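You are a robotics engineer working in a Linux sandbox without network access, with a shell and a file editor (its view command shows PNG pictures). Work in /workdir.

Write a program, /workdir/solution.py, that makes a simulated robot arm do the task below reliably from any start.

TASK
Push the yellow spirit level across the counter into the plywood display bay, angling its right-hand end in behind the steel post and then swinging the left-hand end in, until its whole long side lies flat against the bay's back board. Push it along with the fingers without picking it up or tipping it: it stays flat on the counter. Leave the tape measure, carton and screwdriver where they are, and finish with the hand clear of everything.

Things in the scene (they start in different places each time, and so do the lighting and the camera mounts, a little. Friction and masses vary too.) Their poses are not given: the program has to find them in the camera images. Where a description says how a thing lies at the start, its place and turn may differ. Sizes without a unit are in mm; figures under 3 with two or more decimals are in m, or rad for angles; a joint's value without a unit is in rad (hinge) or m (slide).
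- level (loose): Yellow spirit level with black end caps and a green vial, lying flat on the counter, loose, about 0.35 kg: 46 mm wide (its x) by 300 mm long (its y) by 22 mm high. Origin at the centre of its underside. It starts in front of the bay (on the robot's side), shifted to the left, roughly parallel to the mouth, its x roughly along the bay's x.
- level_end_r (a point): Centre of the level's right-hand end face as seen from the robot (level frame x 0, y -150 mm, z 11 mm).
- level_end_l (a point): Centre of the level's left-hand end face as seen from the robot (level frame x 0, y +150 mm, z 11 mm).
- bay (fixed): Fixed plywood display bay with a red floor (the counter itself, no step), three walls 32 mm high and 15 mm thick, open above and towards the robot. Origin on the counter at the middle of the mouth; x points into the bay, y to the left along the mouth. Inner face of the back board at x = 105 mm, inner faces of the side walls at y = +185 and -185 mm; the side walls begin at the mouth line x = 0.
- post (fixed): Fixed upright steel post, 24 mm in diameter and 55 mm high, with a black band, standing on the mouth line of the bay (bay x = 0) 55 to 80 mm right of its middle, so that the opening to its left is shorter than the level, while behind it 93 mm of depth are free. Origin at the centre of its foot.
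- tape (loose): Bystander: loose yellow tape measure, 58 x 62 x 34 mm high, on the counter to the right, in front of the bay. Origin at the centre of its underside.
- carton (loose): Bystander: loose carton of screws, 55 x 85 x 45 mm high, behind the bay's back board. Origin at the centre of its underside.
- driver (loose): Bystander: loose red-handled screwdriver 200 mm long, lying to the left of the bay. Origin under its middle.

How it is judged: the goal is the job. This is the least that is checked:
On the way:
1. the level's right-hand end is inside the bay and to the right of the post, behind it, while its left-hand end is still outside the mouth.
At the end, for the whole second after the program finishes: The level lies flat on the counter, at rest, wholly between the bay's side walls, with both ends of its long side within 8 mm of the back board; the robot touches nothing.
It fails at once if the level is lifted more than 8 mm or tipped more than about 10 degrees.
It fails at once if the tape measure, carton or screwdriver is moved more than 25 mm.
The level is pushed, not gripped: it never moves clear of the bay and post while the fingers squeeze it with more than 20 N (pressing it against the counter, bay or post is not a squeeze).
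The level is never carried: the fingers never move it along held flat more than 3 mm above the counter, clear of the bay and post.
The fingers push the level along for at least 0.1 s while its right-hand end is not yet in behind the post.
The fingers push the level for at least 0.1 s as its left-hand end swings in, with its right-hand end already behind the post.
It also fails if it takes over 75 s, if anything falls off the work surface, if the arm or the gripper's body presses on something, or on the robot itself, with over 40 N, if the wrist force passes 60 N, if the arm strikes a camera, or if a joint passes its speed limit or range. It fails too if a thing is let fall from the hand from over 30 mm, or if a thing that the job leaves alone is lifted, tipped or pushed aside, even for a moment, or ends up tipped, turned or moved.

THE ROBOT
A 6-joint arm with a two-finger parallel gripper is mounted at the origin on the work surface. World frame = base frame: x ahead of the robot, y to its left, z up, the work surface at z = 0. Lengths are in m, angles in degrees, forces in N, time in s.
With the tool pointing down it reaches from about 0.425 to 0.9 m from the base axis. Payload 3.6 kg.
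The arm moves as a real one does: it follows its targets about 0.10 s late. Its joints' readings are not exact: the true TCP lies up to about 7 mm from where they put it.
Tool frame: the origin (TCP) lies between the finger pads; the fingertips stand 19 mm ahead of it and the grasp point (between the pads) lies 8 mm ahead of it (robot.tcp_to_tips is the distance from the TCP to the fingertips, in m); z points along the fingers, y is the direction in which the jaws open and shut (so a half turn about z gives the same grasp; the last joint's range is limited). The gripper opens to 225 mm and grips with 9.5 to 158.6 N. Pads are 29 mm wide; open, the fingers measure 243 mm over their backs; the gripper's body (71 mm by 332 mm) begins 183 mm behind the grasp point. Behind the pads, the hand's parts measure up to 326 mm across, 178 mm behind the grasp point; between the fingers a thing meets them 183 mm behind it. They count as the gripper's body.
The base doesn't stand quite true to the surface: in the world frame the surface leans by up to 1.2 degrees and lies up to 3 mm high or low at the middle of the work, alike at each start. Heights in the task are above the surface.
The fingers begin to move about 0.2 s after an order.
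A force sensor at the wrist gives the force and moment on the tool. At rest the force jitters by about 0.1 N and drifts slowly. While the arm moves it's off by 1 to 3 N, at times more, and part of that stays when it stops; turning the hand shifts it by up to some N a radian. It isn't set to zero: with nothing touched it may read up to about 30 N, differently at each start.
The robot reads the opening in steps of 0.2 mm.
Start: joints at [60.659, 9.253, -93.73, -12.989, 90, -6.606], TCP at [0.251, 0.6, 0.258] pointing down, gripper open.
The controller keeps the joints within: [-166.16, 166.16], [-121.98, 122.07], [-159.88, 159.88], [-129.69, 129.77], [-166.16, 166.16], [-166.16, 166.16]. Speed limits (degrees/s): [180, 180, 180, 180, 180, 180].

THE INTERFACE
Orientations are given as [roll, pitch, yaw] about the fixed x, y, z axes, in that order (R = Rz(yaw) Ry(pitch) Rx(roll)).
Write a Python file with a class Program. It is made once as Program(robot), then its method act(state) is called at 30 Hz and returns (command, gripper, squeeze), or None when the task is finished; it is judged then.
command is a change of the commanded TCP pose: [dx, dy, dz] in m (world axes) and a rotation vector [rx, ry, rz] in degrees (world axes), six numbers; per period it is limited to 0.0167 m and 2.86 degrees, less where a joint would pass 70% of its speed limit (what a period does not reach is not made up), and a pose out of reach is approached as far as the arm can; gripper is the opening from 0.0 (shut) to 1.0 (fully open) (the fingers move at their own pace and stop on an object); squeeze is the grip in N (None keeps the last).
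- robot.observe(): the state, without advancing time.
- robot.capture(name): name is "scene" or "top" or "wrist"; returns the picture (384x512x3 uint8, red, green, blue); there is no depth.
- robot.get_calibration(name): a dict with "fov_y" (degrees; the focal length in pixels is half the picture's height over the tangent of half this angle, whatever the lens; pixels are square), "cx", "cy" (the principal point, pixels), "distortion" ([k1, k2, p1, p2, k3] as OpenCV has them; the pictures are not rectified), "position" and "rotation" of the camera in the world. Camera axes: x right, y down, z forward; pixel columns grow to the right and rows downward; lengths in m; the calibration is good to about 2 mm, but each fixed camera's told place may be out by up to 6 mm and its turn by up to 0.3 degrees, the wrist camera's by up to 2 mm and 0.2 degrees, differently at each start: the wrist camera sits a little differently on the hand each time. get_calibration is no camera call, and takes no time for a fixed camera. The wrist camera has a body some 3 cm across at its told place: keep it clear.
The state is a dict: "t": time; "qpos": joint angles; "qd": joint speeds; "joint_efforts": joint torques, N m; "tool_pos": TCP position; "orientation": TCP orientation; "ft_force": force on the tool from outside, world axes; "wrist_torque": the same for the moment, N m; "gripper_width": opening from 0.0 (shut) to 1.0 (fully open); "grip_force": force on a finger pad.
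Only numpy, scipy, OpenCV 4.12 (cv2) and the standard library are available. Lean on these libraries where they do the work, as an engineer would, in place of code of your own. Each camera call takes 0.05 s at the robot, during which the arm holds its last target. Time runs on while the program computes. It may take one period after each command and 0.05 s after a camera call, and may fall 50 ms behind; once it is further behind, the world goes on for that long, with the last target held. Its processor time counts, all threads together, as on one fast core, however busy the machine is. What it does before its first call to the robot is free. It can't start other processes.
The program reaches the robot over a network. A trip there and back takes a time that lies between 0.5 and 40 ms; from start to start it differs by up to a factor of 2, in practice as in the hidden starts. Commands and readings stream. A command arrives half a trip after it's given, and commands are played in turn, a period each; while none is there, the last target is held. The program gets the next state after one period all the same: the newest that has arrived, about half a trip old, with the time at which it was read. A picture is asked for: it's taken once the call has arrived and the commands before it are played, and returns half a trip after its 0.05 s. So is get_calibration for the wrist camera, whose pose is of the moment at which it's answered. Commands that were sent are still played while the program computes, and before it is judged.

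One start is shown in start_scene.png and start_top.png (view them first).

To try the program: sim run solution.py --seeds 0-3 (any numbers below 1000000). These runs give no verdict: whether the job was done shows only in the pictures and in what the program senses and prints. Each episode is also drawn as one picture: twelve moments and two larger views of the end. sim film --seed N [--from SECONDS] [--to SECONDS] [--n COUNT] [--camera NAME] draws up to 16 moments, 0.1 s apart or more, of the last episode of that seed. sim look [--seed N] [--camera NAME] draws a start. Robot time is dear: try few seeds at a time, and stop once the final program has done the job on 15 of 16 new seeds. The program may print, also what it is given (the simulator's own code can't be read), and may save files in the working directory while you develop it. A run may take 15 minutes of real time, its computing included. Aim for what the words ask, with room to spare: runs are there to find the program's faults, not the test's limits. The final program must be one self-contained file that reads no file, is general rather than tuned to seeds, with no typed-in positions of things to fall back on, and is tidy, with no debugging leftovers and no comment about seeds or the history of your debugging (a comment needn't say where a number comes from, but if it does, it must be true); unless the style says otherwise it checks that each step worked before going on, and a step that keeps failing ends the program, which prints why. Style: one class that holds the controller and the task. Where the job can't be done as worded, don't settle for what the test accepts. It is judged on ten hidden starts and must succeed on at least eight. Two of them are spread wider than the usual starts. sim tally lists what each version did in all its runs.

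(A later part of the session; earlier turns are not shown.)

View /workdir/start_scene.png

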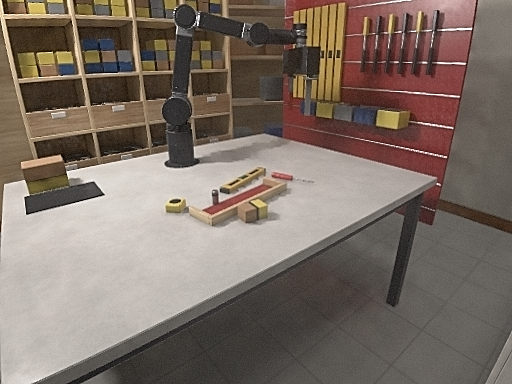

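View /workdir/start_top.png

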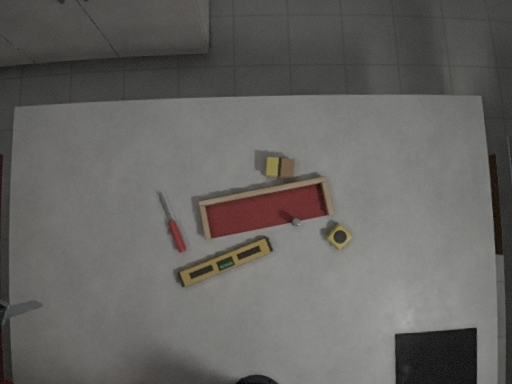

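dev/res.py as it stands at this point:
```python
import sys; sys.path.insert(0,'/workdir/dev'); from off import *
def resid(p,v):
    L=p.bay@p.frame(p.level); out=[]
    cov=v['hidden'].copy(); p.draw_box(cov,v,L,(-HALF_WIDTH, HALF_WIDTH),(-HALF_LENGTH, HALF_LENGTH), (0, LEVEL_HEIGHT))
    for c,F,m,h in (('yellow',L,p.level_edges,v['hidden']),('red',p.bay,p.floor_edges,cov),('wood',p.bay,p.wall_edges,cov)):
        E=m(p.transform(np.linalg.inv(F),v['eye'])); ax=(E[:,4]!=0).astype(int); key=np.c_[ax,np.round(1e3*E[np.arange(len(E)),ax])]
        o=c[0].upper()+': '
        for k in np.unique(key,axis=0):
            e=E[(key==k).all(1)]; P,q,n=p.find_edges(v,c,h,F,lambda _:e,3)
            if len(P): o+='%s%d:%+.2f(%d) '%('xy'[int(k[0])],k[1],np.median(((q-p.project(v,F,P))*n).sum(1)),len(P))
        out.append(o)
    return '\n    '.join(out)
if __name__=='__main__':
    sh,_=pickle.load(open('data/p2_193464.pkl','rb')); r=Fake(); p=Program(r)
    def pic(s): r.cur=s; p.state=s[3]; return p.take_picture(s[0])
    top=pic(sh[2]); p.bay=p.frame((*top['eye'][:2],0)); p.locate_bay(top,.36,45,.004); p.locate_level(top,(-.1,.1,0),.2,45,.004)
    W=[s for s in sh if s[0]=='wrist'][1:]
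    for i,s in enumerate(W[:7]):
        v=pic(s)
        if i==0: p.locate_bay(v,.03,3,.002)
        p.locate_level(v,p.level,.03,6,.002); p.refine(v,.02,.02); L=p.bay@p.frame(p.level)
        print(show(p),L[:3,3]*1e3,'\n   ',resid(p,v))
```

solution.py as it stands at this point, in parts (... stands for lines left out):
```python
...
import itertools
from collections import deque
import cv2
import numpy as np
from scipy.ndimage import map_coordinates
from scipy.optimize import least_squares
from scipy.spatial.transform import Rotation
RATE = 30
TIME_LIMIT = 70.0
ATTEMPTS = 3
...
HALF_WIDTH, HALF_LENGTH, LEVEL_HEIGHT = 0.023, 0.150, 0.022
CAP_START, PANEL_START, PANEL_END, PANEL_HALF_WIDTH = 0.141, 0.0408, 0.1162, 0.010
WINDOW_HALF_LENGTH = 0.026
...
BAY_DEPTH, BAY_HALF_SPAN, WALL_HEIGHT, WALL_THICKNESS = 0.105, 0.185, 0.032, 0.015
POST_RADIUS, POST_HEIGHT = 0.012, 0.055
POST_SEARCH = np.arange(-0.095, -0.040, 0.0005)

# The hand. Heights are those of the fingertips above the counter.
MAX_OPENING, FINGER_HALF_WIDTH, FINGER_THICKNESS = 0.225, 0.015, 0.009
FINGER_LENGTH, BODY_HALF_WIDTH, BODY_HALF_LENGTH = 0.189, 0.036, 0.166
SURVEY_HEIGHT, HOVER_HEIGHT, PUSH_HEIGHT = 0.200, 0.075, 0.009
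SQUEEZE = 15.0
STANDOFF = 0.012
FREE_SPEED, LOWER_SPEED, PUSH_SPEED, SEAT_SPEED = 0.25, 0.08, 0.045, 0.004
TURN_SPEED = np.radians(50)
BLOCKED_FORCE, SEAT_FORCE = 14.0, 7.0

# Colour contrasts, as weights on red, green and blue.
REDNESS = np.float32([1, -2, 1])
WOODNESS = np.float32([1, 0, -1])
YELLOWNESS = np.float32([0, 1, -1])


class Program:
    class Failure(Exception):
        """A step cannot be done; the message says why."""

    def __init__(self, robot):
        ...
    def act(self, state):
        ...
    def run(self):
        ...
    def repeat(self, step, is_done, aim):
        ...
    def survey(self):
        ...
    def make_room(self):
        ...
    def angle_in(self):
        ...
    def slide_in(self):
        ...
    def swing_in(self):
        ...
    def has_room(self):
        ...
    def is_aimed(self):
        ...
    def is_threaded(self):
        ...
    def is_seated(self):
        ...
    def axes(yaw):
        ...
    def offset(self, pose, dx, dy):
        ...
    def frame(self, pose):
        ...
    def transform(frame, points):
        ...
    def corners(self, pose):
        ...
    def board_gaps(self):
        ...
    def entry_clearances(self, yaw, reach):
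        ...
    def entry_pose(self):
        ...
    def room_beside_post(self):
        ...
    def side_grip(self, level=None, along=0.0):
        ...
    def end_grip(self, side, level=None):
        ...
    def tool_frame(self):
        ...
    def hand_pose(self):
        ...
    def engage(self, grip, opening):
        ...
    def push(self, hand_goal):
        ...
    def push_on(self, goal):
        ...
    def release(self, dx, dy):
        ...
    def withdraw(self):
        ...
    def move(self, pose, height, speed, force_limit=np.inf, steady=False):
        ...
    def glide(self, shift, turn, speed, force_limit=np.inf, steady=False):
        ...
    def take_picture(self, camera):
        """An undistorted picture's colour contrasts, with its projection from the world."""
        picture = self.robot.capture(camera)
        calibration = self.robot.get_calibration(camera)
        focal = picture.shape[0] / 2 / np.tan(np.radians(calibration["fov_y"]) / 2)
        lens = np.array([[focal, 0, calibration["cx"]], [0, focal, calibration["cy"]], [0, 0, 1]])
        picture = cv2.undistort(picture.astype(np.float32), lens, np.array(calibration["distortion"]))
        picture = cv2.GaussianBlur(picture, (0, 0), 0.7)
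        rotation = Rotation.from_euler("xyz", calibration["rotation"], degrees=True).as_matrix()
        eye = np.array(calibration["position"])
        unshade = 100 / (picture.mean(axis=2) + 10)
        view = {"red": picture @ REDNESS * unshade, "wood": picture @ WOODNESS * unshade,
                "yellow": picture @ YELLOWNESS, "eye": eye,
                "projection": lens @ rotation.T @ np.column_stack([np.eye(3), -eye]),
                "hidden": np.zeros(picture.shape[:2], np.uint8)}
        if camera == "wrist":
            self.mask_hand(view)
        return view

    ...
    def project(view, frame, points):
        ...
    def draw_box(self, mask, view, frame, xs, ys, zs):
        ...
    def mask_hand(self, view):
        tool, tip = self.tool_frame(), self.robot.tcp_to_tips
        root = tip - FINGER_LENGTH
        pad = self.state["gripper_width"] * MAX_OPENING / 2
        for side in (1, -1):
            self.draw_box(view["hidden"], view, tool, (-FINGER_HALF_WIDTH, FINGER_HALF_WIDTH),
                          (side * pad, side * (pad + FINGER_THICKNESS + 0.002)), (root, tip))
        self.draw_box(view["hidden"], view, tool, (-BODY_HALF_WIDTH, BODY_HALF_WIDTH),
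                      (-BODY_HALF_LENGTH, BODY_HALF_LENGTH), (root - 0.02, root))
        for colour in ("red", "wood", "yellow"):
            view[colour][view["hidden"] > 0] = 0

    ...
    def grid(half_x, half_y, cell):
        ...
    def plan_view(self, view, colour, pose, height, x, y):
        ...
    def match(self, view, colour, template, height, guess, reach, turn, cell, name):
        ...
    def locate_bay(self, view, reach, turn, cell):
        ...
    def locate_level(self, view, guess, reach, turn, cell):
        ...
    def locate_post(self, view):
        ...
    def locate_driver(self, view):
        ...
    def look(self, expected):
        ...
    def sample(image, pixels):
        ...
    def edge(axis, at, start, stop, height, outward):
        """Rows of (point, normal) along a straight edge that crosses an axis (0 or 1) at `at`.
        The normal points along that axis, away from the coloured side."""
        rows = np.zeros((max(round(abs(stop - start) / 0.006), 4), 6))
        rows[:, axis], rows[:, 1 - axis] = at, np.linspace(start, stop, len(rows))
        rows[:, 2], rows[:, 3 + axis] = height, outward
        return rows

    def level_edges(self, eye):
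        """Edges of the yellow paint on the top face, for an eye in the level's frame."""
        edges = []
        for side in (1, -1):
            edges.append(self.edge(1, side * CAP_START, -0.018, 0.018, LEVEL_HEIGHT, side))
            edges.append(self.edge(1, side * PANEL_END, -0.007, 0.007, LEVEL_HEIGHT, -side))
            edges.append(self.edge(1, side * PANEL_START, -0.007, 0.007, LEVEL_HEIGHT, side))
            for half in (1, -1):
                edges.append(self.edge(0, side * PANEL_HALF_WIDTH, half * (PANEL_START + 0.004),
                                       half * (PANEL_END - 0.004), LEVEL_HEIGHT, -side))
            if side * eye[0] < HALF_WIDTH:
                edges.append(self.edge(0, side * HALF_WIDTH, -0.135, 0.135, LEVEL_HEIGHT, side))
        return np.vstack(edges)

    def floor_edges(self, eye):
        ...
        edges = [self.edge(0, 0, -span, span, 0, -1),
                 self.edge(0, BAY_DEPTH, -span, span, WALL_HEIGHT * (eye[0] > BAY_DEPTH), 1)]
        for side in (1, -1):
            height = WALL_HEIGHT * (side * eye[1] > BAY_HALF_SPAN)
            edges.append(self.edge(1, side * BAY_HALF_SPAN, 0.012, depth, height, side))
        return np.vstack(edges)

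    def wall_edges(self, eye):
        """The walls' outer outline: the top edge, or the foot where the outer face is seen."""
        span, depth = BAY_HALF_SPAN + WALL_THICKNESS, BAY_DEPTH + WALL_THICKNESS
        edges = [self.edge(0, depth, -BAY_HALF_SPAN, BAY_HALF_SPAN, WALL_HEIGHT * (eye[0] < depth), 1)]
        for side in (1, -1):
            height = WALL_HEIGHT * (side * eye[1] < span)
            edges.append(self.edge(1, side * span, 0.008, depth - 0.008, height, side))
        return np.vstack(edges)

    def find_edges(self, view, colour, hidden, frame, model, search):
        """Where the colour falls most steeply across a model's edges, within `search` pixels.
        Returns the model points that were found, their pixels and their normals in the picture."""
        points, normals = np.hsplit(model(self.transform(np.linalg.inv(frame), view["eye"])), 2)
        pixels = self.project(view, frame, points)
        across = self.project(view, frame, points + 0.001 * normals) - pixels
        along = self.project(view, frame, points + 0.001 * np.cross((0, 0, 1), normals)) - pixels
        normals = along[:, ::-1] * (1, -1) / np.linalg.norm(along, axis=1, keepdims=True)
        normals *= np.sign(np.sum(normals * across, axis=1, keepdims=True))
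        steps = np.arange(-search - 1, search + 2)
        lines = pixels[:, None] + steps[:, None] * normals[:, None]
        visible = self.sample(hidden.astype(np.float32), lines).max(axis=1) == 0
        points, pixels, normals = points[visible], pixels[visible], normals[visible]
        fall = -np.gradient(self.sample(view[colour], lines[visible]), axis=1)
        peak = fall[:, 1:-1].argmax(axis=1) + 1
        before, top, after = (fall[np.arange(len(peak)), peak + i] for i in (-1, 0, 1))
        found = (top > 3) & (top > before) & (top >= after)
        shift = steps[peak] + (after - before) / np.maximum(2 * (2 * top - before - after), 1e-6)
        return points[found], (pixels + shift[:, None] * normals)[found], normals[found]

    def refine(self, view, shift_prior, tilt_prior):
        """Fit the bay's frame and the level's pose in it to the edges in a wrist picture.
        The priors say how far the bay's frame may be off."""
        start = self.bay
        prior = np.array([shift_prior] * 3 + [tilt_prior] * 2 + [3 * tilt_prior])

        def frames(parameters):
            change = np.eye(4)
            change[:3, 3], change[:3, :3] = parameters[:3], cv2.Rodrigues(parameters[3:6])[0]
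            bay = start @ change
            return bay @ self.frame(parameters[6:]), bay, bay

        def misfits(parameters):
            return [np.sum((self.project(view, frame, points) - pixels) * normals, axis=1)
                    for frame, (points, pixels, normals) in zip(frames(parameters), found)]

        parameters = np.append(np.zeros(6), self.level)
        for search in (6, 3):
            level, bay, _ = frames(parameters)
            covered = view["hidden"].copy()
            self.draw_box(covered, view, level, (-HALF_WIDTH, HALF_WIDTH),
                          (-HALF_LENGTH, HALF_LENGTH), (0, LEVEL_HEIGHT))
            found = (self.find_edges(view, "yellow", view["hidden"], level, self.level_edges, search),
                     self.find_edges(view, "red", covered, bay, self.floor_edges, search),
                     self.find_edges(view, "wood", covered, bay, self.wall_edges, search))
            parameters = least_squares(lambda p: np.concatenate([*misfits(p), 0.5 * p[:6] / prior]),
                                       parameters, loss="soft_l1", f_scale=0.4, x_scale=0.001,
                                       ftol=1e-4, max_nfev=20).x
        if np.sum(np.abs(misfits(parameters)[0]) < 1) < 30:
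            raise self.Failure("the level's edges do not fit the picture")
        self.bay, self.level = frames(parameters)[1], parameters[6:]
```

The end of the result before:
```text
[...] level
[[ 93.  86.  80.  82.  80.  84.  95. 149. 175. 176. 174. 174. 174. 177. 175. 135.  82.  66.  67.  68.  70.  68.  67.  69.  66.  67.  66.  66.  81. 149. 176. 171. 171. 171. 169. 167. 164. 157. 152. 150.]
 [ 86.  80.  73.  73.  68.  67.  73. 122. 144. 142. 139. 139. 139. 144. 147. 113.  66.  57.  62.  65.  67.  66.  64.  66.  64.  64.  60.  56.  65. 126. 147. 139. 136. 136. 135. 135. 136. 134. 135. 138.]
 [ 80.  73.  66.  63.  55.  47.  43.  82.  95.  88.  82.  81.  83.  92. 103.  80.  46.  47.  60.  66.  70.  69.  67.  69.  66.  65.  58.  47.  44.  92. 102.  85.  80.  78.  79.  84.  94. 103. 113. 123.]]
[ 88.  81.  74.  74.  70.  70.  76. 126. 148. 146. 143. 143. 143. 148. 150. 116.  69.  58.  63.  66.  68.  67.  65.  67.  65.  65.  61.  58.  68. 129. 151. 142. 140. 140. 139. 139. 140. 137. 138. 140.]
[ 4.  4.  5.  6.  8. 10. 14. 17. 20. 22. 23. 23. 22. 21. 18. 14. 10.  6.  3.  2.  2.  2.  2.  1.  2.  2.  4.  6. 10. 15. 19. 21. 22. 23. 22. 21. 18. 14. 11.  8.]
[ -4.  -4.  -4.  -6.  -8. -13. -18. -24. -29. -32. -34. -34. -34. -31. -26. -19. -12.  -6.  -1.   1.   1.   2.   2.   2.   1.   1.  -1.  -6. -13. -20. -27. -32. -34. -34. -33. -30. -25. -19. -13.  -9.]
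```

```bash
cd /workdir; python3 - <<'E'
import re
s=open('solution.py').read()
s=s.replace('''REDNESS = np.float32([1, -2, 1])
WOODNESS = np.float32([1, 0, -1])
YELLOWNESS = np.float32([0, 1, -1])
''','''COLOURS = {"red": (1, -1.5, 0.5), "yellow": (0, 1, -1),
           "light": (0.3, 0.59, 0.11), "dark": (-0.3, -0.59, -0.11)}
''')
s=s.replace('''        unshade = 100 / (picture.mean(axis=2) + 10)
        view = {"red": picture @ REDNESS * unshade, "wood": picture @ WOODNESS * unshade,
                "yellow": picture @ YELLOWNESS, "eye": eye,
                "projection": lens @ rotation.T @ np.column_stack([np.eye(3), -eye]),
                "hidden": np.zeros(picture.shape[:2], np.uint8)}
''','''        view = {colour: picture @ np.float32(weights) for colour, weights in COLOURS.items()}
        view.update(eye=eye, projection=lens @ rotation.T @ np.column_stack([np.eye(3), -eye]),
                    hidden=np.zeros(picture.shape[:2], np.uint8))
''')
s=s.replace('for colour in ("red", "wood", "yellow"):\n            view[colour]','for colour in COLOURS:\n            view[colour]')
a=s.index("    def wall_edges"); b=s.index("    def find_edges"); s=s[:a]+s[b:]
s=s.replace("parameters[6:]), bay, bay","parameters[6:]), bay").replace("level, bay, _ =","level, bay =")
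s=s.replace("for search in (6, 3):",'''# Colour tells the edges apart but is blurred; brightness then places them sharply.
        for paint, floor, search in (("yellow", "red", 6), ("light", "dark", 3), ("light", "dark", 2)):''')
s=s.replace('''view, "yellow", view["hidden"]''','view, paint, view["hidden"]').replace('''self.find_edges(view, "red", covered, bay, self.floor_edges, search),
                     self.find_edges(view, "wood", covered, bay, self.wall_edges, search))''','self.find_edges(view, floor, covered, bay, self.floor_edges, search))')
s=s.replace('''            if side * eye[0] < HALF_WIDTH:
                edges.append(self.edge(0, side * HALF_WIDTH, -0.135, 0.135, LEVEL_HEIGHT, side))
''','')
s=s.replace("rows = np.zeros((max(round(abs(stop - start) / 0.006), 4), 6))","rows = np.zeros((round(60 * abs(stop - start) ** 0.5), 6))")
s=s.replace("cv2.GaussianBlur(picture, (0, 0), 0.7)","cv2.GaussianBlur(picture, (0, 0), 0.6)")
open('solution.py','w').write(s)
s=open('dev/res.py').read()
s=s.replace("('yellow',L","('light',L").replace("('red',p.bay,p.floor_edges,cov),('wood',p.bay,p.wall_edges,cov)","('dark',p.bay,p.floor_edges,cov)").replace("lambda _:e,3","lambda _:e,2")
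open('dev/res.py','w').write(s)
E
export OMP_NUM_THREADS=1 OPENBLAS_NUM_THREADS=1; python3 dev/res.py; python3 dev/off.py | head -12
```

```text
bay [ 595.9 -144.2   -8.5] [0.5, 0.7, -11.85] lev [-93.2 163.    2.4] [538.1  34.4  -5.9] 
    L: x-10:+0.09(20) x10:+0.08(20) y-141:+0.01(11) y-116:+0.07(7) y-41:+0.20(7) y41:+0.09(7) y141:-0.03(6) 
    D: x0:-0.18(34) x105:-0.11(35) y-185:+0.16(17) y185:+0.11(17) 
bay [ 596.8 -143.2   -7.8] [0.33, 1.21, -11.78] lev [-92.9 162.6   2.4] [539.1  34.9  -4.9] 
    L: x-10:+0.10(16) x10:+0.08(24) y-141:-0.03(11) y-116:+0.11(7) y-41:+0.16(7) 
    D: x0:-0.17(33) x105:-0.15(35) y-185:+0.11(17) y185:+0.18(17) 
bay [ 597.1 -144.1   -8.5] [0.56, 0.47, -11.68] lev [-92.9 161.6   2.1] [538.8  32.9  -6.2] 
    L: x-10:+0.08(32) x10:+0.08(32) y-141:-0.04(11) y-116:-0.13(7) y-41:+0.02(7) y41:+0.03(7) y116:-0.09(7) y141:-0.02(11) 
    D: x0:-0.01(28) y185:-0.06(12) 
bay [ 597.1 -145.    -8.6] [0.66, 0.5, -11.72] lev [-92.9 162.6   2.3] [539.2  33.1  -5.9] 
    L: x-10:+0.03(32) x10:+0.07(32) y-141:-0.05(11) y-116:-0.13(7) y-41:+0.05(7) y41:+0.09(7) y116:-0.19(7) y141:-0.12(11) 
    D: x0:+0.01(24) y185:+0.00(9) 
bay [ 596.6 -144.8   -6.8] [0.32, -0.03, -11.88] lev [-92.8 162.1   2.4] [539.2  33.   -6. ] 
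    L: x-10:+0.11(32) x10:+0.10(32) y-141:+0.05(11) y-116:-0.21(7) y-41:-0.13(7) y41:+0.02(7) y116:-0.11(7) y141:-0.06(11) 
    D: x0:-0.11(27) y185:+0.06(12) 
bay [ 596.3 -145.7   -8.2] [0.96, 0.71, -11.77] lev [-93.1 161.5   2.1] [538.   31.3  -4.3] 
    L: x-10:+0.01(32) x10:-0.00(32) y-41:-0.10(7) y41:-0.16(7) y116:-0.23(7) y141:-0.05(11) 
    D: x0:-0.04(13) x105:-0.00(10) y185:+0.02(17) 
bay [ 599.3 -144.2   -9.1] [0.87, 0.58, -11.67] lev [-92.7 162.2   2.3] [541.3  33.4  -5.7] 
    L: x-10:+0.05(16) x10:+0.05(16) y41:-0.03(7) y116:+0.01(7) y141:+0.00(11) 
    D: x0:+0.00(4) x105:+0.04(4) y185:+0.00(17) 
bay [ 594.6 -150.9    0. ] [0.0, 0.0, -12.0] lev [-91.4 164.5   3. ] 0.106628791
bay [ 596.2 -143.1    0. ] [0.0, 0.0, -12.0] lev [-91.3 160.5   1.5]
[  0. -56.] [ -6. 278.] [-31.2 177.5  18.3] 0.06832671366903305
bay [ 595.9 -144.2   -8.5] [0.5, 0.7, -11.85] lev [-93.2 163.    2.4] 0.06
bay [ 596.7 -143.5   -8.3] [0.5, 0.71, -11.78] lev [-92.9 163.2   2.4] 0.05
bay [ 597.1 -144.    -8.7] [0.5, 0.71, -11.71] lev [-93.1 161.4   2.2] 0.05
bay [ 597.1 -144.9   -8.6] [0.53, 0.71, -11.74] lev [-93.  162.5   2.3] 0.05
bay [ 597.  -144.8   -8.6] [0.51, 0.71, -11.77] lev [-93.1 162.2   2.3] 0.04
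bay [ 596.2 -146.3   -7.5] [0.52, 0.71, -11.79] lev [-93.3 161.6   2.2] 0.05
bay [ 598.8 -144.1   -7.6] [0.52, 0.71, -11.79] lev [-92.6 161.9   2.4] 0.05
10 bay [ 579.2 -184.4    0. ] [0.0, 0.0, -12.0] lev [-80.2 137.7  13.5] r 481 drv [  4. 268.] entry [-23.5 155.8  18.3] [8.7 8.4 8.3] adv 45 room 40
11 bay [ 594.6 -150.9    0. ] [0.0, 0.0, -12.0] lev [-91.4 164.5   3. ] r 491 drv [ -2. 286.] entry [-31.1 178.9  18.3] [8.7 8.4 8.3] adv 21 room 68
```

```bash
cd /workdir; sed -i 's/0.200, 0.075, 0.009/0.200, 0.075, 0.011/' solution.py; cat > dev/tail.py <<'E'

import pickle, zlib
np.set_printoptions(precision=1, suppress=True, linewidth=170)
Base = Program
class Program(Base):
    def __init__(s, robot):
        s.shots=[]; s.log=[]; s.last=None
        class R:
            tcp_to_tips=robot.tcp_to_tips
            def capture(_,n): s.last=robot.capture(n); return s.last
            def get_calibration(_,n):
                c=robot.get_calibration(n); s.shots.append([n,s.last,c,s.state]); return c
        super().__init__(R())
    def act(s, st):
        c=super().act(st); s.log.append((st,c))
        if c is None:
            k=zlib.crc32(s.shots[0][1].tobytes())%100000; print('saved',k,'qmin3 %.0f'%min(l[0]['qpos'][2] for l in s.log))
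            pickle.dump((s.shots,s.log),open('/workdir/data/r_%d.pkl'%k,'wb'))
        return c
    def refine(s,*a,**k):
        super().refine(*a,**k); s.shots[-1].append((s.bay,s.level,s.post,s.driver))
        h=s.hand_pose(); rel=np.linalg.inv(s.frame(s.level))@s.frame(h)
        print('%.1f bay'%s.state['t'],s.bay[:3,3]*1e3,Rotation.from_matrix(s.bay[:3,:3]).as_euler('xyz',degrees=True),'lev',s.level*[1e3,1e3,57.3],'hand',np.r_[rel[:2,3]*1e3,(h[2]-s.level[2])*57.3],
              '' if s.post is None else ('clr %s gaps %s'%(1e3*np.array(s.entry_clearances(s.level[2],s.level[:2]@s.axes(s.level[2])[0])),1e3*s.board_gaps())))
    def survey(s):
        yield from super().survey(); print('post',s.post*1e3,'drv',s.driver[s.driver[:,0].argmin()]*1e3 if len(s.driver) else None,'entry',s.entry_pose()*[1e3,1e3,57.3],'room %.0f'%(1e3*s.room_beside_post()))
    def glide(s,shift,turn,speed,force_limit=np.inf,*a,**k):
        i=len(s.log); f0=np.mean(s.forces,0); ok=yield from super().glide(shift,turn,speed,force_limit,*a,**k)
        f=max(np.linalg.norm(l[0]['ft_force']-f0) for l in s.log[i:])
        if force_limit<99 and (f>5 or not ok or speed<0.01): print('   move',shift*1e3,'ok',ok,'fmax %.1f'%f)
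        return ok
E
cat > dev/go.sh <<'E'
cd /workdir; cat solution.py dev/tail.py > dev/dbg.py; sim run dev/dbg.py --seeds $1
E
sh dev/go.sh 11; sh dev/go.sh 30
```

```text
seed 11: ran (33.55 s, 0.23 s of it while the program computed)
  peaks (forces smoothed over 0.04 s; joint_speed as a share of its limit): {'wrist_N': 14.79, 'joint_speed': 0.24}
  printed:
    3.6 bay [ 595.8 -144.5   -8.2] [  0.3   0.7 -11.9] lev [-93.3 162.6   2.5] hand [ -4.4 -84.9  -2.6] 
    post [  0.  -56.5] drv [ -6. 292.] entry [-31.  177.2  18.3] room 68
    5.0 bay [ 596.3 -144.1   -8.5] [  0.3   0.7 -11.8] lev [-93.1 161.9   2.4] hand [-48.4  -0.8  -0.1] clr [-118.8   71.   161.9] gaps [181.5 168.8]
    8.7 bay [ 596.8 -145.2   -8. ] [  0.5   0.7 -11.8] lev [-37.1 172.8  18.3] hand [-35.1   3.   -0.1] clr [ 1.9 16.  15.8] gaps [167.4  73.1]
    9.6 bay [ 596.7 -144.8   -8.1] [  0.5   0.7 -11.8] lev [-30.2 173.9  18.4] hand [-35.2   2.4  -0.1] clr [8.9 9.1 8.4] gaps [160.6  66.1]
    11.3 bay [ 597.  -145.4   -8.3] [  0.5   0.7 -11.8] lev [-29.9 174.1  18.3] hand [-44.9   3.8  -0. ] clr [9.1 8.8 8.2] gaps [160.2  65.9]
    13.2 bay [ 596.  -146.8   -7.4] [  0.5   0.7 -11.8] lev [-30.1 173.3  18.2] hand [  2.5 171.7   0.1] clr [8.2 9.3 9.3] gaps [160.2  66.4]
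    19.6 bay [ 596.7 -144.6   -8.2] [  0.6   0.7 -11.8] lev [28.5 -3.8 18.3] hand [ -1.1 160.3  -0.1] clr [8.6 9.1 8.9] gaps [101.6   7.6]
    21.3 bay [ 597.1 -144.6   -7.9] [  0.6   0.8 -11.8] lev [28.5 -4.  18.3] hand [ -4.1 169.4  -0.2] clr [8.6 9.4 8.7] gaps [101.8   7.4]
    22.5 bay [ 596.6 -144.7   -8.6] [  0.6   0.7 -11.8] lev [28.5 -2.6 18.4] hand [-47.6  49.5  -0.1] clr [9.  9.  8.3] gaps [101.9   7.5]
    26.4 bay [ 596.9 -143.8   -7.6] [  0.6   0.9 -11.8] lev [73.   6.   0.2] hand [-35.2  48.9  -0.1] clr [ 38.2 -95.5   8.6] gaps [9.4 8.6]
       move [12.7 -2.7  0.7] ok False fmax 14.3
       move [-7.8  1.6  0.5] ok False fmax 16.0
    31.1 bay [ 596.1 -143.9   -7.8] [  0.6   1.  -11.8] lev [82.3  6.1  0.1] hand [-40.   50.3  -0. ] clr [  47.5 -104.9   -0.7] gaps [ 0.  -0.7]
    Done: the ends are 0.0 and -0.7 mm from the back board.
    saved 88413 qmin3 -141
seed 11 drawn, picture: /workdir/pics/film_5_11.png
1 run
seed 30: ran (45.12 s, 0.19 s of it while the program computed)
  peaks (forces smoothed over 0.04 s; joint_speed as a share of its limit): {'wrist_N': 7.26, 'joint_speed': 0.26}
  printed:
    3.5 bay [ 552.5 -101.2   -8.6] [0.8 1.  1.1] lev [-93.7 136.7  -0.1] hand [ -3.  -73.2   0.5] 
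    post [  0.  -59.5] drv [  6. 270.] entry [-23.2 151.9  18.3] room 45
    4.8 bay [ 552.1 -102.5   -9.1] [0.8 1.  0.9] lev [-93.9 136.9   0. ] hand [-48.1  -0.5   0.1] clr [-128.8   70.9  175.7] gaps [175.9 175.8]
    8.7 bay [ 552.1 -103.5   -7.8] [0.8 1.  1. ] lev [-28.  148.6  18.2] hand [-35.9   3.1  -0. ] clr [ 3.5 15.  15.2] gaps [158.1  64.2]
    9.5 bay [ 552.  -103.6   -7.7] [0.8 1.  1. ] lev [-22.4 150.6  18.4] hand [-36.1   3.2  -0.1] clr [10.2  9.1  8. ] gaps [153.   58.2]
    11.2 bay [ 552.3 -103.5   -7.9] [0.8 1.  1.1] lev [-21.9 150.7  18.3] hand [-46.    3.3  -0. ] clr [10.3  8.6  8. ] gaps [152.3  57.9]
    13.0 bay [ 552.  -105.5   -7.6] [0.8 1.  1.1] lev [-22.6 150.3  18.3] hand [  2.8 172.3   0.1] clr [9.2 9.3 9.2] gaps [152.8  58.8]
    18.9 bay [ 552.1 -103.7   -8.4] [0.8 1.  1.2] lev [27.2 -2.5 18.2] hand [ -0.4 159.2  -0.1] clr [ 8.6  9.6 10.1] gaps [102.7   9.2]
    20.6 bay [ 557.7 -103.4   -7.8] [0.8 1.  1.2] lev [21.8 -2.3 18. ] hand [ -2.2 167.8   0.1] clr [ 3.5 14.3 15.6] gaps [107.8  14.8]
    21.8 bay [ 555.5 -100.4   -9.1] [ 0.8  1.  -0. ] lev [23.7 -3.4 19.4] hand [-46.7  48.2  -0.2] clr [ 6.  17.2 10.9] gaps [109.4   9.7]
    25.8 bay [ 552.9 -102.    -6.3] [0.8 1.4 1.3] lev [76.7  6.  -1.2] hand [-36.1  49.7  -0.1] clr [  40.4 -103.4    8.5] gaps [2.2 8.4]
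       move [ 9.3 -0.   2.2] ok False fmax 7.3
    28.8 bay [ 553.3 -102.3   -6. ] [0.8 1.5 1.3] lev [79.6  6.5 -0.8] hand [-47.4  48.8  -0.5] clr [  43.7 -104.9    4.5] gaps [0.4 4.4]
    29.5 bay [ 552.1 -101.9   -6.7] [0.8 1.5 1.3] lev [79.7  6.4 -0.7] hand [-46.7  48.5   0. ] clr [  43.8 -105.     4.3] gaps [0.4 4.2]
    31.8 bay [ 553.1 -102.4   -6. ] [0.8 1.5 1.3] lev [79.5  6.5 -0.8] hand [-43.2  50.8   0.7] clr [  43.6 -105.     4.6] gaps [0.4 4.5]
       move [6.5 0.1 0.8] ok True fmax 1.6
    35.7 bay [ 552.9 -102.1   -6.1] [0.8 1.6 1.3] lev [79.8  6.4 -0.8] hand [-46.2  49.7   0.8] clr [  43.9 -105.3    4.4] gaps [0.1 4.3]
    36.4 bay [ 552.  -102.    -6.6] [0.8 1.6 1.3] lev [79.8  6.4 -0.9] hand [-46.5  49.6   0.2] clr [  43.8 -105.5    4.6] gaps [-0.   4.5]
    38.7 bay [ 552.9 -102.4   -5.8] [0.8 1.6 1.3] lev [79.7  6.5 -0.7] hand [-43.5  49.8   0.7] clr [  43.8 -105.     4.4] gaps [0.4 4.3]
       move [6.4 0.1 0.8] ok True fmax 0.9
    42.7 bay [ 553.  -102.2   -5.9] [0.8 1.6 1.3] lev [79.7  6.4 -0.8] hand [-46.3  49.2   0.9] clr [  43.8 -105.     4.4] gaps [0.4 4.3]
    Stopped: could not seat the level on the back board in 3 attempts.
    saved 66295 qmin3 -152
seed 30 drawn, picture: /workdir/pics/film_6_30.png
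1 run
```

View /workdir/pics/film_5_11.png

```bash
cd /workdir; cat > dev/ov.py <<'E'
import sys; sys.path.insert(0,'/workdir/dev'); from res import *
sh,log=pickle.load(open(f'data/r_{sys.argv[1]}.pkl','rb')); r=Fake(); p=Program(r); ims=[]
for i in map(int,sys.argv[2:]):
    s=sh[i]; r.cur=s; p.state=s[3]; v=p.take_picture(s[0]); p.bay,p.level,p.post,p.driver=s[4]
    print(i,s[3]['t'],resid(p,v)); ims.append(overlay(p,v,s[1])[:600])
cv2.imwrite('pics/o.png',np.vstack([np.hstack(ims[i:i+2]) for i in range(0,len(ims),2)]))
E
python3 dev/ov.py 66295 7 8 9 10 11 12
python3 - <<'E'
import pickle,numpy as np
np.set_printoptions(precision=2,suppress=True,linewidth=170)
sh,log=pickle.load(open('data/r_88413.pkl','rb'))
f0=[l[0]['ft_force'] for l in log if l[0]['t']>26.4][0]
for st,c in log:
    if 28.3<st['t']<30.6: print('%.2f'%st['t'],st['tool_pos']*1e3,st['ft_force']-f0,c[0][:3]*1e3)
E
```

View /workdir/pics/o.png

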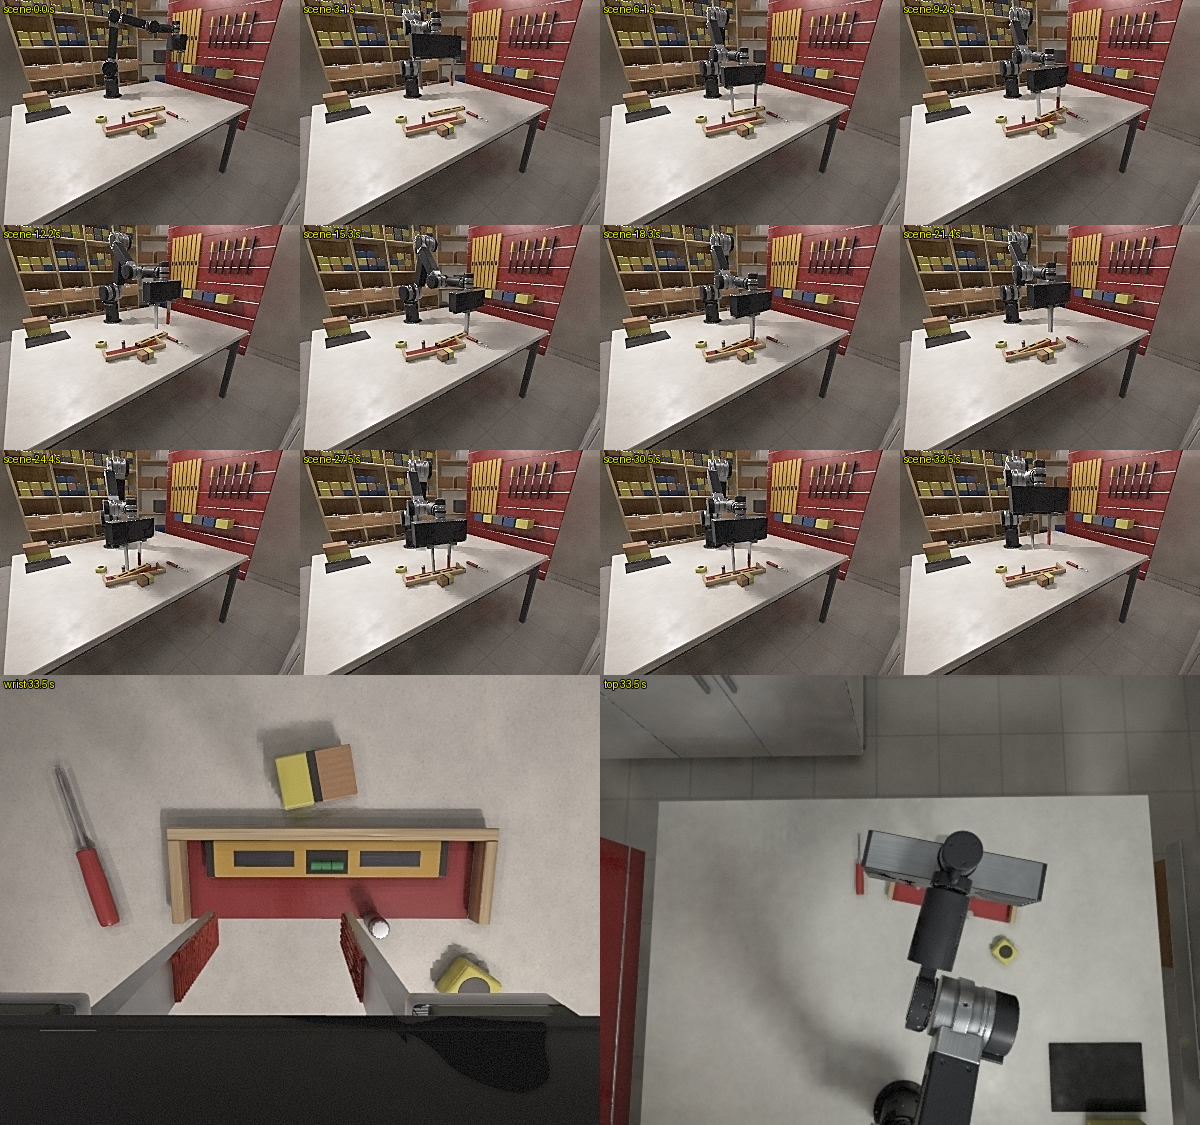

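```text
7 18.9083 L: x-10:-0.17(27) x10:-0.15(26) y-41:-0.32(7) y41:-0.21(7) y116:+0.01(7) y141:-0.06(5) 
    D: x0:+0.25(4) x105:+0.15(7) y185:+0.01(17) 
8 20.6083 L: x-10:+0.00(32) x10:+0.01(32) y-116:-0.12(7) y-41:-0.45(7) y41:+0.02(7) y116:+0.33(7) y141:+0.13(11) 
    D: x0:+0.43(1) x105:+0.01(29) y185:-0.02(17) 
9 21.8083 L: x-10:-0.01(32) x10:-0.11(32) y-141:-0.32(11) y-116:-0.25(7) y-41:+0.13(7) y41:+0.11(7) y116:+0.04(7) y141:-0.09(11) 
    D: x0:+0.95(11) x105:+0.30(16) y185:-0.05(17) 
10 25.8417 L: x-10:-0.02(32) x10:-0.03(32) y-141:-0.81(11) y-116:+0.04(7) y-41:-0.07(7) y41:-0.15(7) y116:+0.10(7) y141:-0.30(11) 
    D: x0:+0.06(21) x105:+0.38(6) y-185:+1.19(8) y185:+0.21(17) 
11 28.775 L: x-10:+0.00(32) x10:+0.10(32) y-141:-0.36(11) y-116:+0.11(7) y-41:-0.12(7) y41:+0.01(7) y116:+0.28(7) y141:-0.38(11) 
    D: x0:+0.00(22) x105:+0.07(5) y-185:+0.89(7) y185:+0.38(17) 
12 29.4833 L: x-10:+0.02(32) x10:+0.02(32) y-141:-0.73(11) y-116:+0.06(7) y-41:+0.02(7) y41:-0.09(7) y116:+0.15(7) y141:-0.25(11) 
    D: x0:+0.01(22) x105:-0.07(5) y-185:+0.95(9) y185:+0.25(17) 
28.33 [651.58 -99.4   21.75] [ 0.08  0.42 -0.35] [ 0.12 -0.03  0.01]
28.37 [651.7  -99.44  21.76] [-0.05  0.58 -0.5 ] [ 0.12 -0.03  0.01]
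28.40 [651.82 -99.47  21.77] [-0.16  0.56 -0.54] [ 0.12 -0.03  0.01]
28.43 [651.94 -99.5   21.78] [ 0.03  0.62 -0.66] [ 0.12 -0.03  0.01]
28.47 [652.06 -99.54  21.78] [-0.24  0.78 -0.56] [ 0.12 -0.03  0.01]
28.50 [652.17 -99.56  21.79] [ 0.02  0.81 -0.43] [ 0.12 -0.03  0.01]
28.53 [652.3 -99.6  21.8] [-0.2   1.03 -0.53] [ 0.12 -0.03  0.01]
28.57 [652.41 -99.64  21.81] [-0.37  0.76 -0.43] [ 0.12 -0.03  0.01]
28.60 [652.54 -99.67  21.81] [-0.2   0.7  -0.54] [ 0.12 -0.03  0.01]
28.63 [652.65 -99.7   21.81] [-0.1   0.7  -0.59] [ 0.12 -0.03  0.01]
28.67 [652.78 -99.73  21.83] [-0.23  0.63 -0.48] [ 0.12 -0.03  0.01]
28.70 [652.9  -99.77  21.84] [ 0.01  0.77 -0.64] [ 0.12 -0.03  0.01]
28.73 [653.01 -99.8   21.84] [ 0.04  0.7  -0.51] [ 0.12 -0.03  0.01]
28.77 [653.13 -99.83  21.85] [-0.14  0.75 -0.4 ] [ 0.12 -0.03  0.01]
28.80 [653.25 -99.87  21.85] [-0.06  0.56 -0.48] [ 0.12 -0.03  0.01]
28.83 [653.37 -99.9   21.86] [-0.12  0.62 -0.55] [ 0.12 -0.03  0.01]
28.87 [653.49 -99.93  21.87] [ 0.1   0.48 -0.48] [ 0.12 -0.03  0.01]
28.90 [653.61 -99.96  21.87] [ 0.14  0.39 -0.44] [ 0.12 -0.03  0.01]
28.93 [ 653.73 -100.     21.88] [ 0.36  0.38 -0.42] [ 0.12 -0.03  0.01]
28.97 [653.88 -99.93  21.91] [ 0.4   0.16 -0.26] [ 0.12 -0.03  0.01]
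29.00 [654.03 -99.86  21.93] [-0.02  0.21 -0.1 ] [ 0.12 -0.03  0.01]
29.03 [654.17 -99.81  21.94] [ 0.02  0.28 -0.4 ] [ 0.12 -0.03  0.01]
29.07 [654.29 -99.79  21.94] [-0.19  0.57 -0.09] [ 0.12 -0.03  0.01]
29.10 [654.32 -99.79  21.9 ] [-2.88  0.32  2.11] [ 0.12 -0.03  0.01]
29.13 [654.35 -99.8   21.88] [-5.26  1.11  4.42] [ 0.12 -0.03  0.01]
29.17 [654.37 -99.8   21.86] [-7.19  1.64  6.27] [-0.36  0.08 -0.02]
29.20 [654.39 -99.81  21.84] [-8.93  2.    8.12] [-0.36  0.08 -0.02]
29.23 [654.41 -99.82  21.83] [-10.26   2.34   9.83] [0. 0. 0.]
29.27 [654.41 -99.81  21.83] [-10.11   2.19   9.94] [0. 0. 0.]
29.30 [654.41 -99.81  21.83] [-10.09   2.28   9.94] [0. 0. 0.]
29.33 [654.41 -99.82  21.84] [-10.18   2.16  10.13] [0. 0. 0.]
29.37 [654.4  -99.81  21.83] [-10.24   2.21  10.05] [0. 0. 0.]
29.40 [654.41 -99.81  21.83] [-10.15   2.29   9.87] [0. 0. 0.]
29.43 [654.41 -99.82  21.83] [-10.17   2.12  10.02] [0. 0. 0.]
29.47 [654.41 -99.81  21.84] [-10.02   2.14  10.15] [0. 0. 0.]
29.50 [654.4  -99.82  21.83] [-10.21   2.09   9.88] [0. 0. 0.]
29.53 [654.41 -99.82  21.83] [-10.16   2.15  10.12] [-0.1   0.02  0.01]
29.57 [654.41 -99.81  21.83] [-10.06   2.15   9.98] [-0.29  0.06  0.02]
29.60 [654.41 -99.81  21.83] [-10.22   2.12  10.09] [-0.47  0.1   0.03]
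29.63 [654.41 -99.81  21.83] [-10.04   2.29  10.02] [-0.62  0.13  0.04]
29.67 [654.4  -99.81  21.83] [-10.     2.18  10.13] [-0.74  0.15  0.05]
29.70 [654.4  -99.82  21.83] [-10.21   2.2   10.06] [-0.83  0.17  0.06]
29.73 [654.41 -99.81  21.83] [-10.08   2.21  10.16] [-0.87  0.18  0.06]
29.77 [654.42 -99.81  21.84] [-10.16   2.15  10.06] [-0.87  0.18  0.06]
29.80 [654.41 -99.82  21.83] [-9.75  2.19 10.05] [-0.83  0.17  0.06]
29.83 [654.05 -99.66  21.54] [2.67 0.8  0.52] [ 2.38 -0.49 -0.16]
29.87 [653.07 -99.4   20.83] [2.97 0.13 1.14] [ 2.38 -0.49 -0.16]
29.90 [651.6  -98.99  20.03] [-0.12  0.76 -0.96] [0. 0. 0.]
29.93 [650.79 -98.76  19.57] [-1.62  0.91 -1.77] [0. 0. 0.]
29.97 [650.91 -98.79  19.68] [2.16 0.05 3.69] [0. 0. 0.]
30.00 [650.82 -98.78  19.59] [ 0.06  0.58 -1.82] [0. 0. 0.]
30.03 [650.83 -98.78  19.6 ] [ 0.5   0.43 -0.02] [0. 0. 0.]
30.07 [650.88 -98.79  19.65] [1.24 0.13 1.81] [0. 0. 0.]
30.10 [650.81 -98.77  19.59] [-0.27  0.67 -1.6 ] [0. 0. 0.]
30.13 [650.84 -98.78  19.61] [0.75 0.23 0.75] [0. 0. 0.]
30.17 [650.87 -98.79  19.64] [0.94 0.35 0.86] [0. 0. 0.]
30.20 [650.83 -98.77  19.6 ] [-0.15  0.5  -0.98] [-0.03 -0.    0.57]
30.23 [650.91 -98.8   19.66] [ 0.18  0.49 -0.16] [-0.08 -0.01  1.69]
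30.27 [651.11 -98.85  19.79] [0.98 0.47 0.46] [-0.14 -0.01  2.75]
30.30 [651.17 -98.87  19.83] [0.68 0.24 0.38] [-0.19 -0.02  3.71]
30.33 [651.35 -98.92  20.  ] [ 0.63 -0.06 -3.4 ] [-0.23 -0.02  4.55]
30.37 [652.1  -99.13  21.31] [-0.6   0.33 -3.84] [-0.26 -0.02  5.24]
30.40 [653.05 -99.39  23.9 ] [ 2.48  0.77 -2.4 ] [-0.29 -0.03  5.74]
30.43 [653.4  -99.49  27.18] [ 1.13  0.66 -1.69] [-0.3  -0.03  6.05]
30.47 [653.31 -99.46  31.13] [ 0.07  1.05 -2.1 ] [-0.31 -0.03  6.16]
30.50 [653.12 -99.41  35.78] [-0.21  1.26 -2.72] [-0.3  -0.03  6.05]
30.53 [653.   -99.38  41.06] [ 1.47  1.33 -0.77] [-0.29 -0.03  5.74]
30.57 [652.92 -99.36  46.84] [ 0.6   0.92 -0.74] [-0.26 -0.02  5.24]
```

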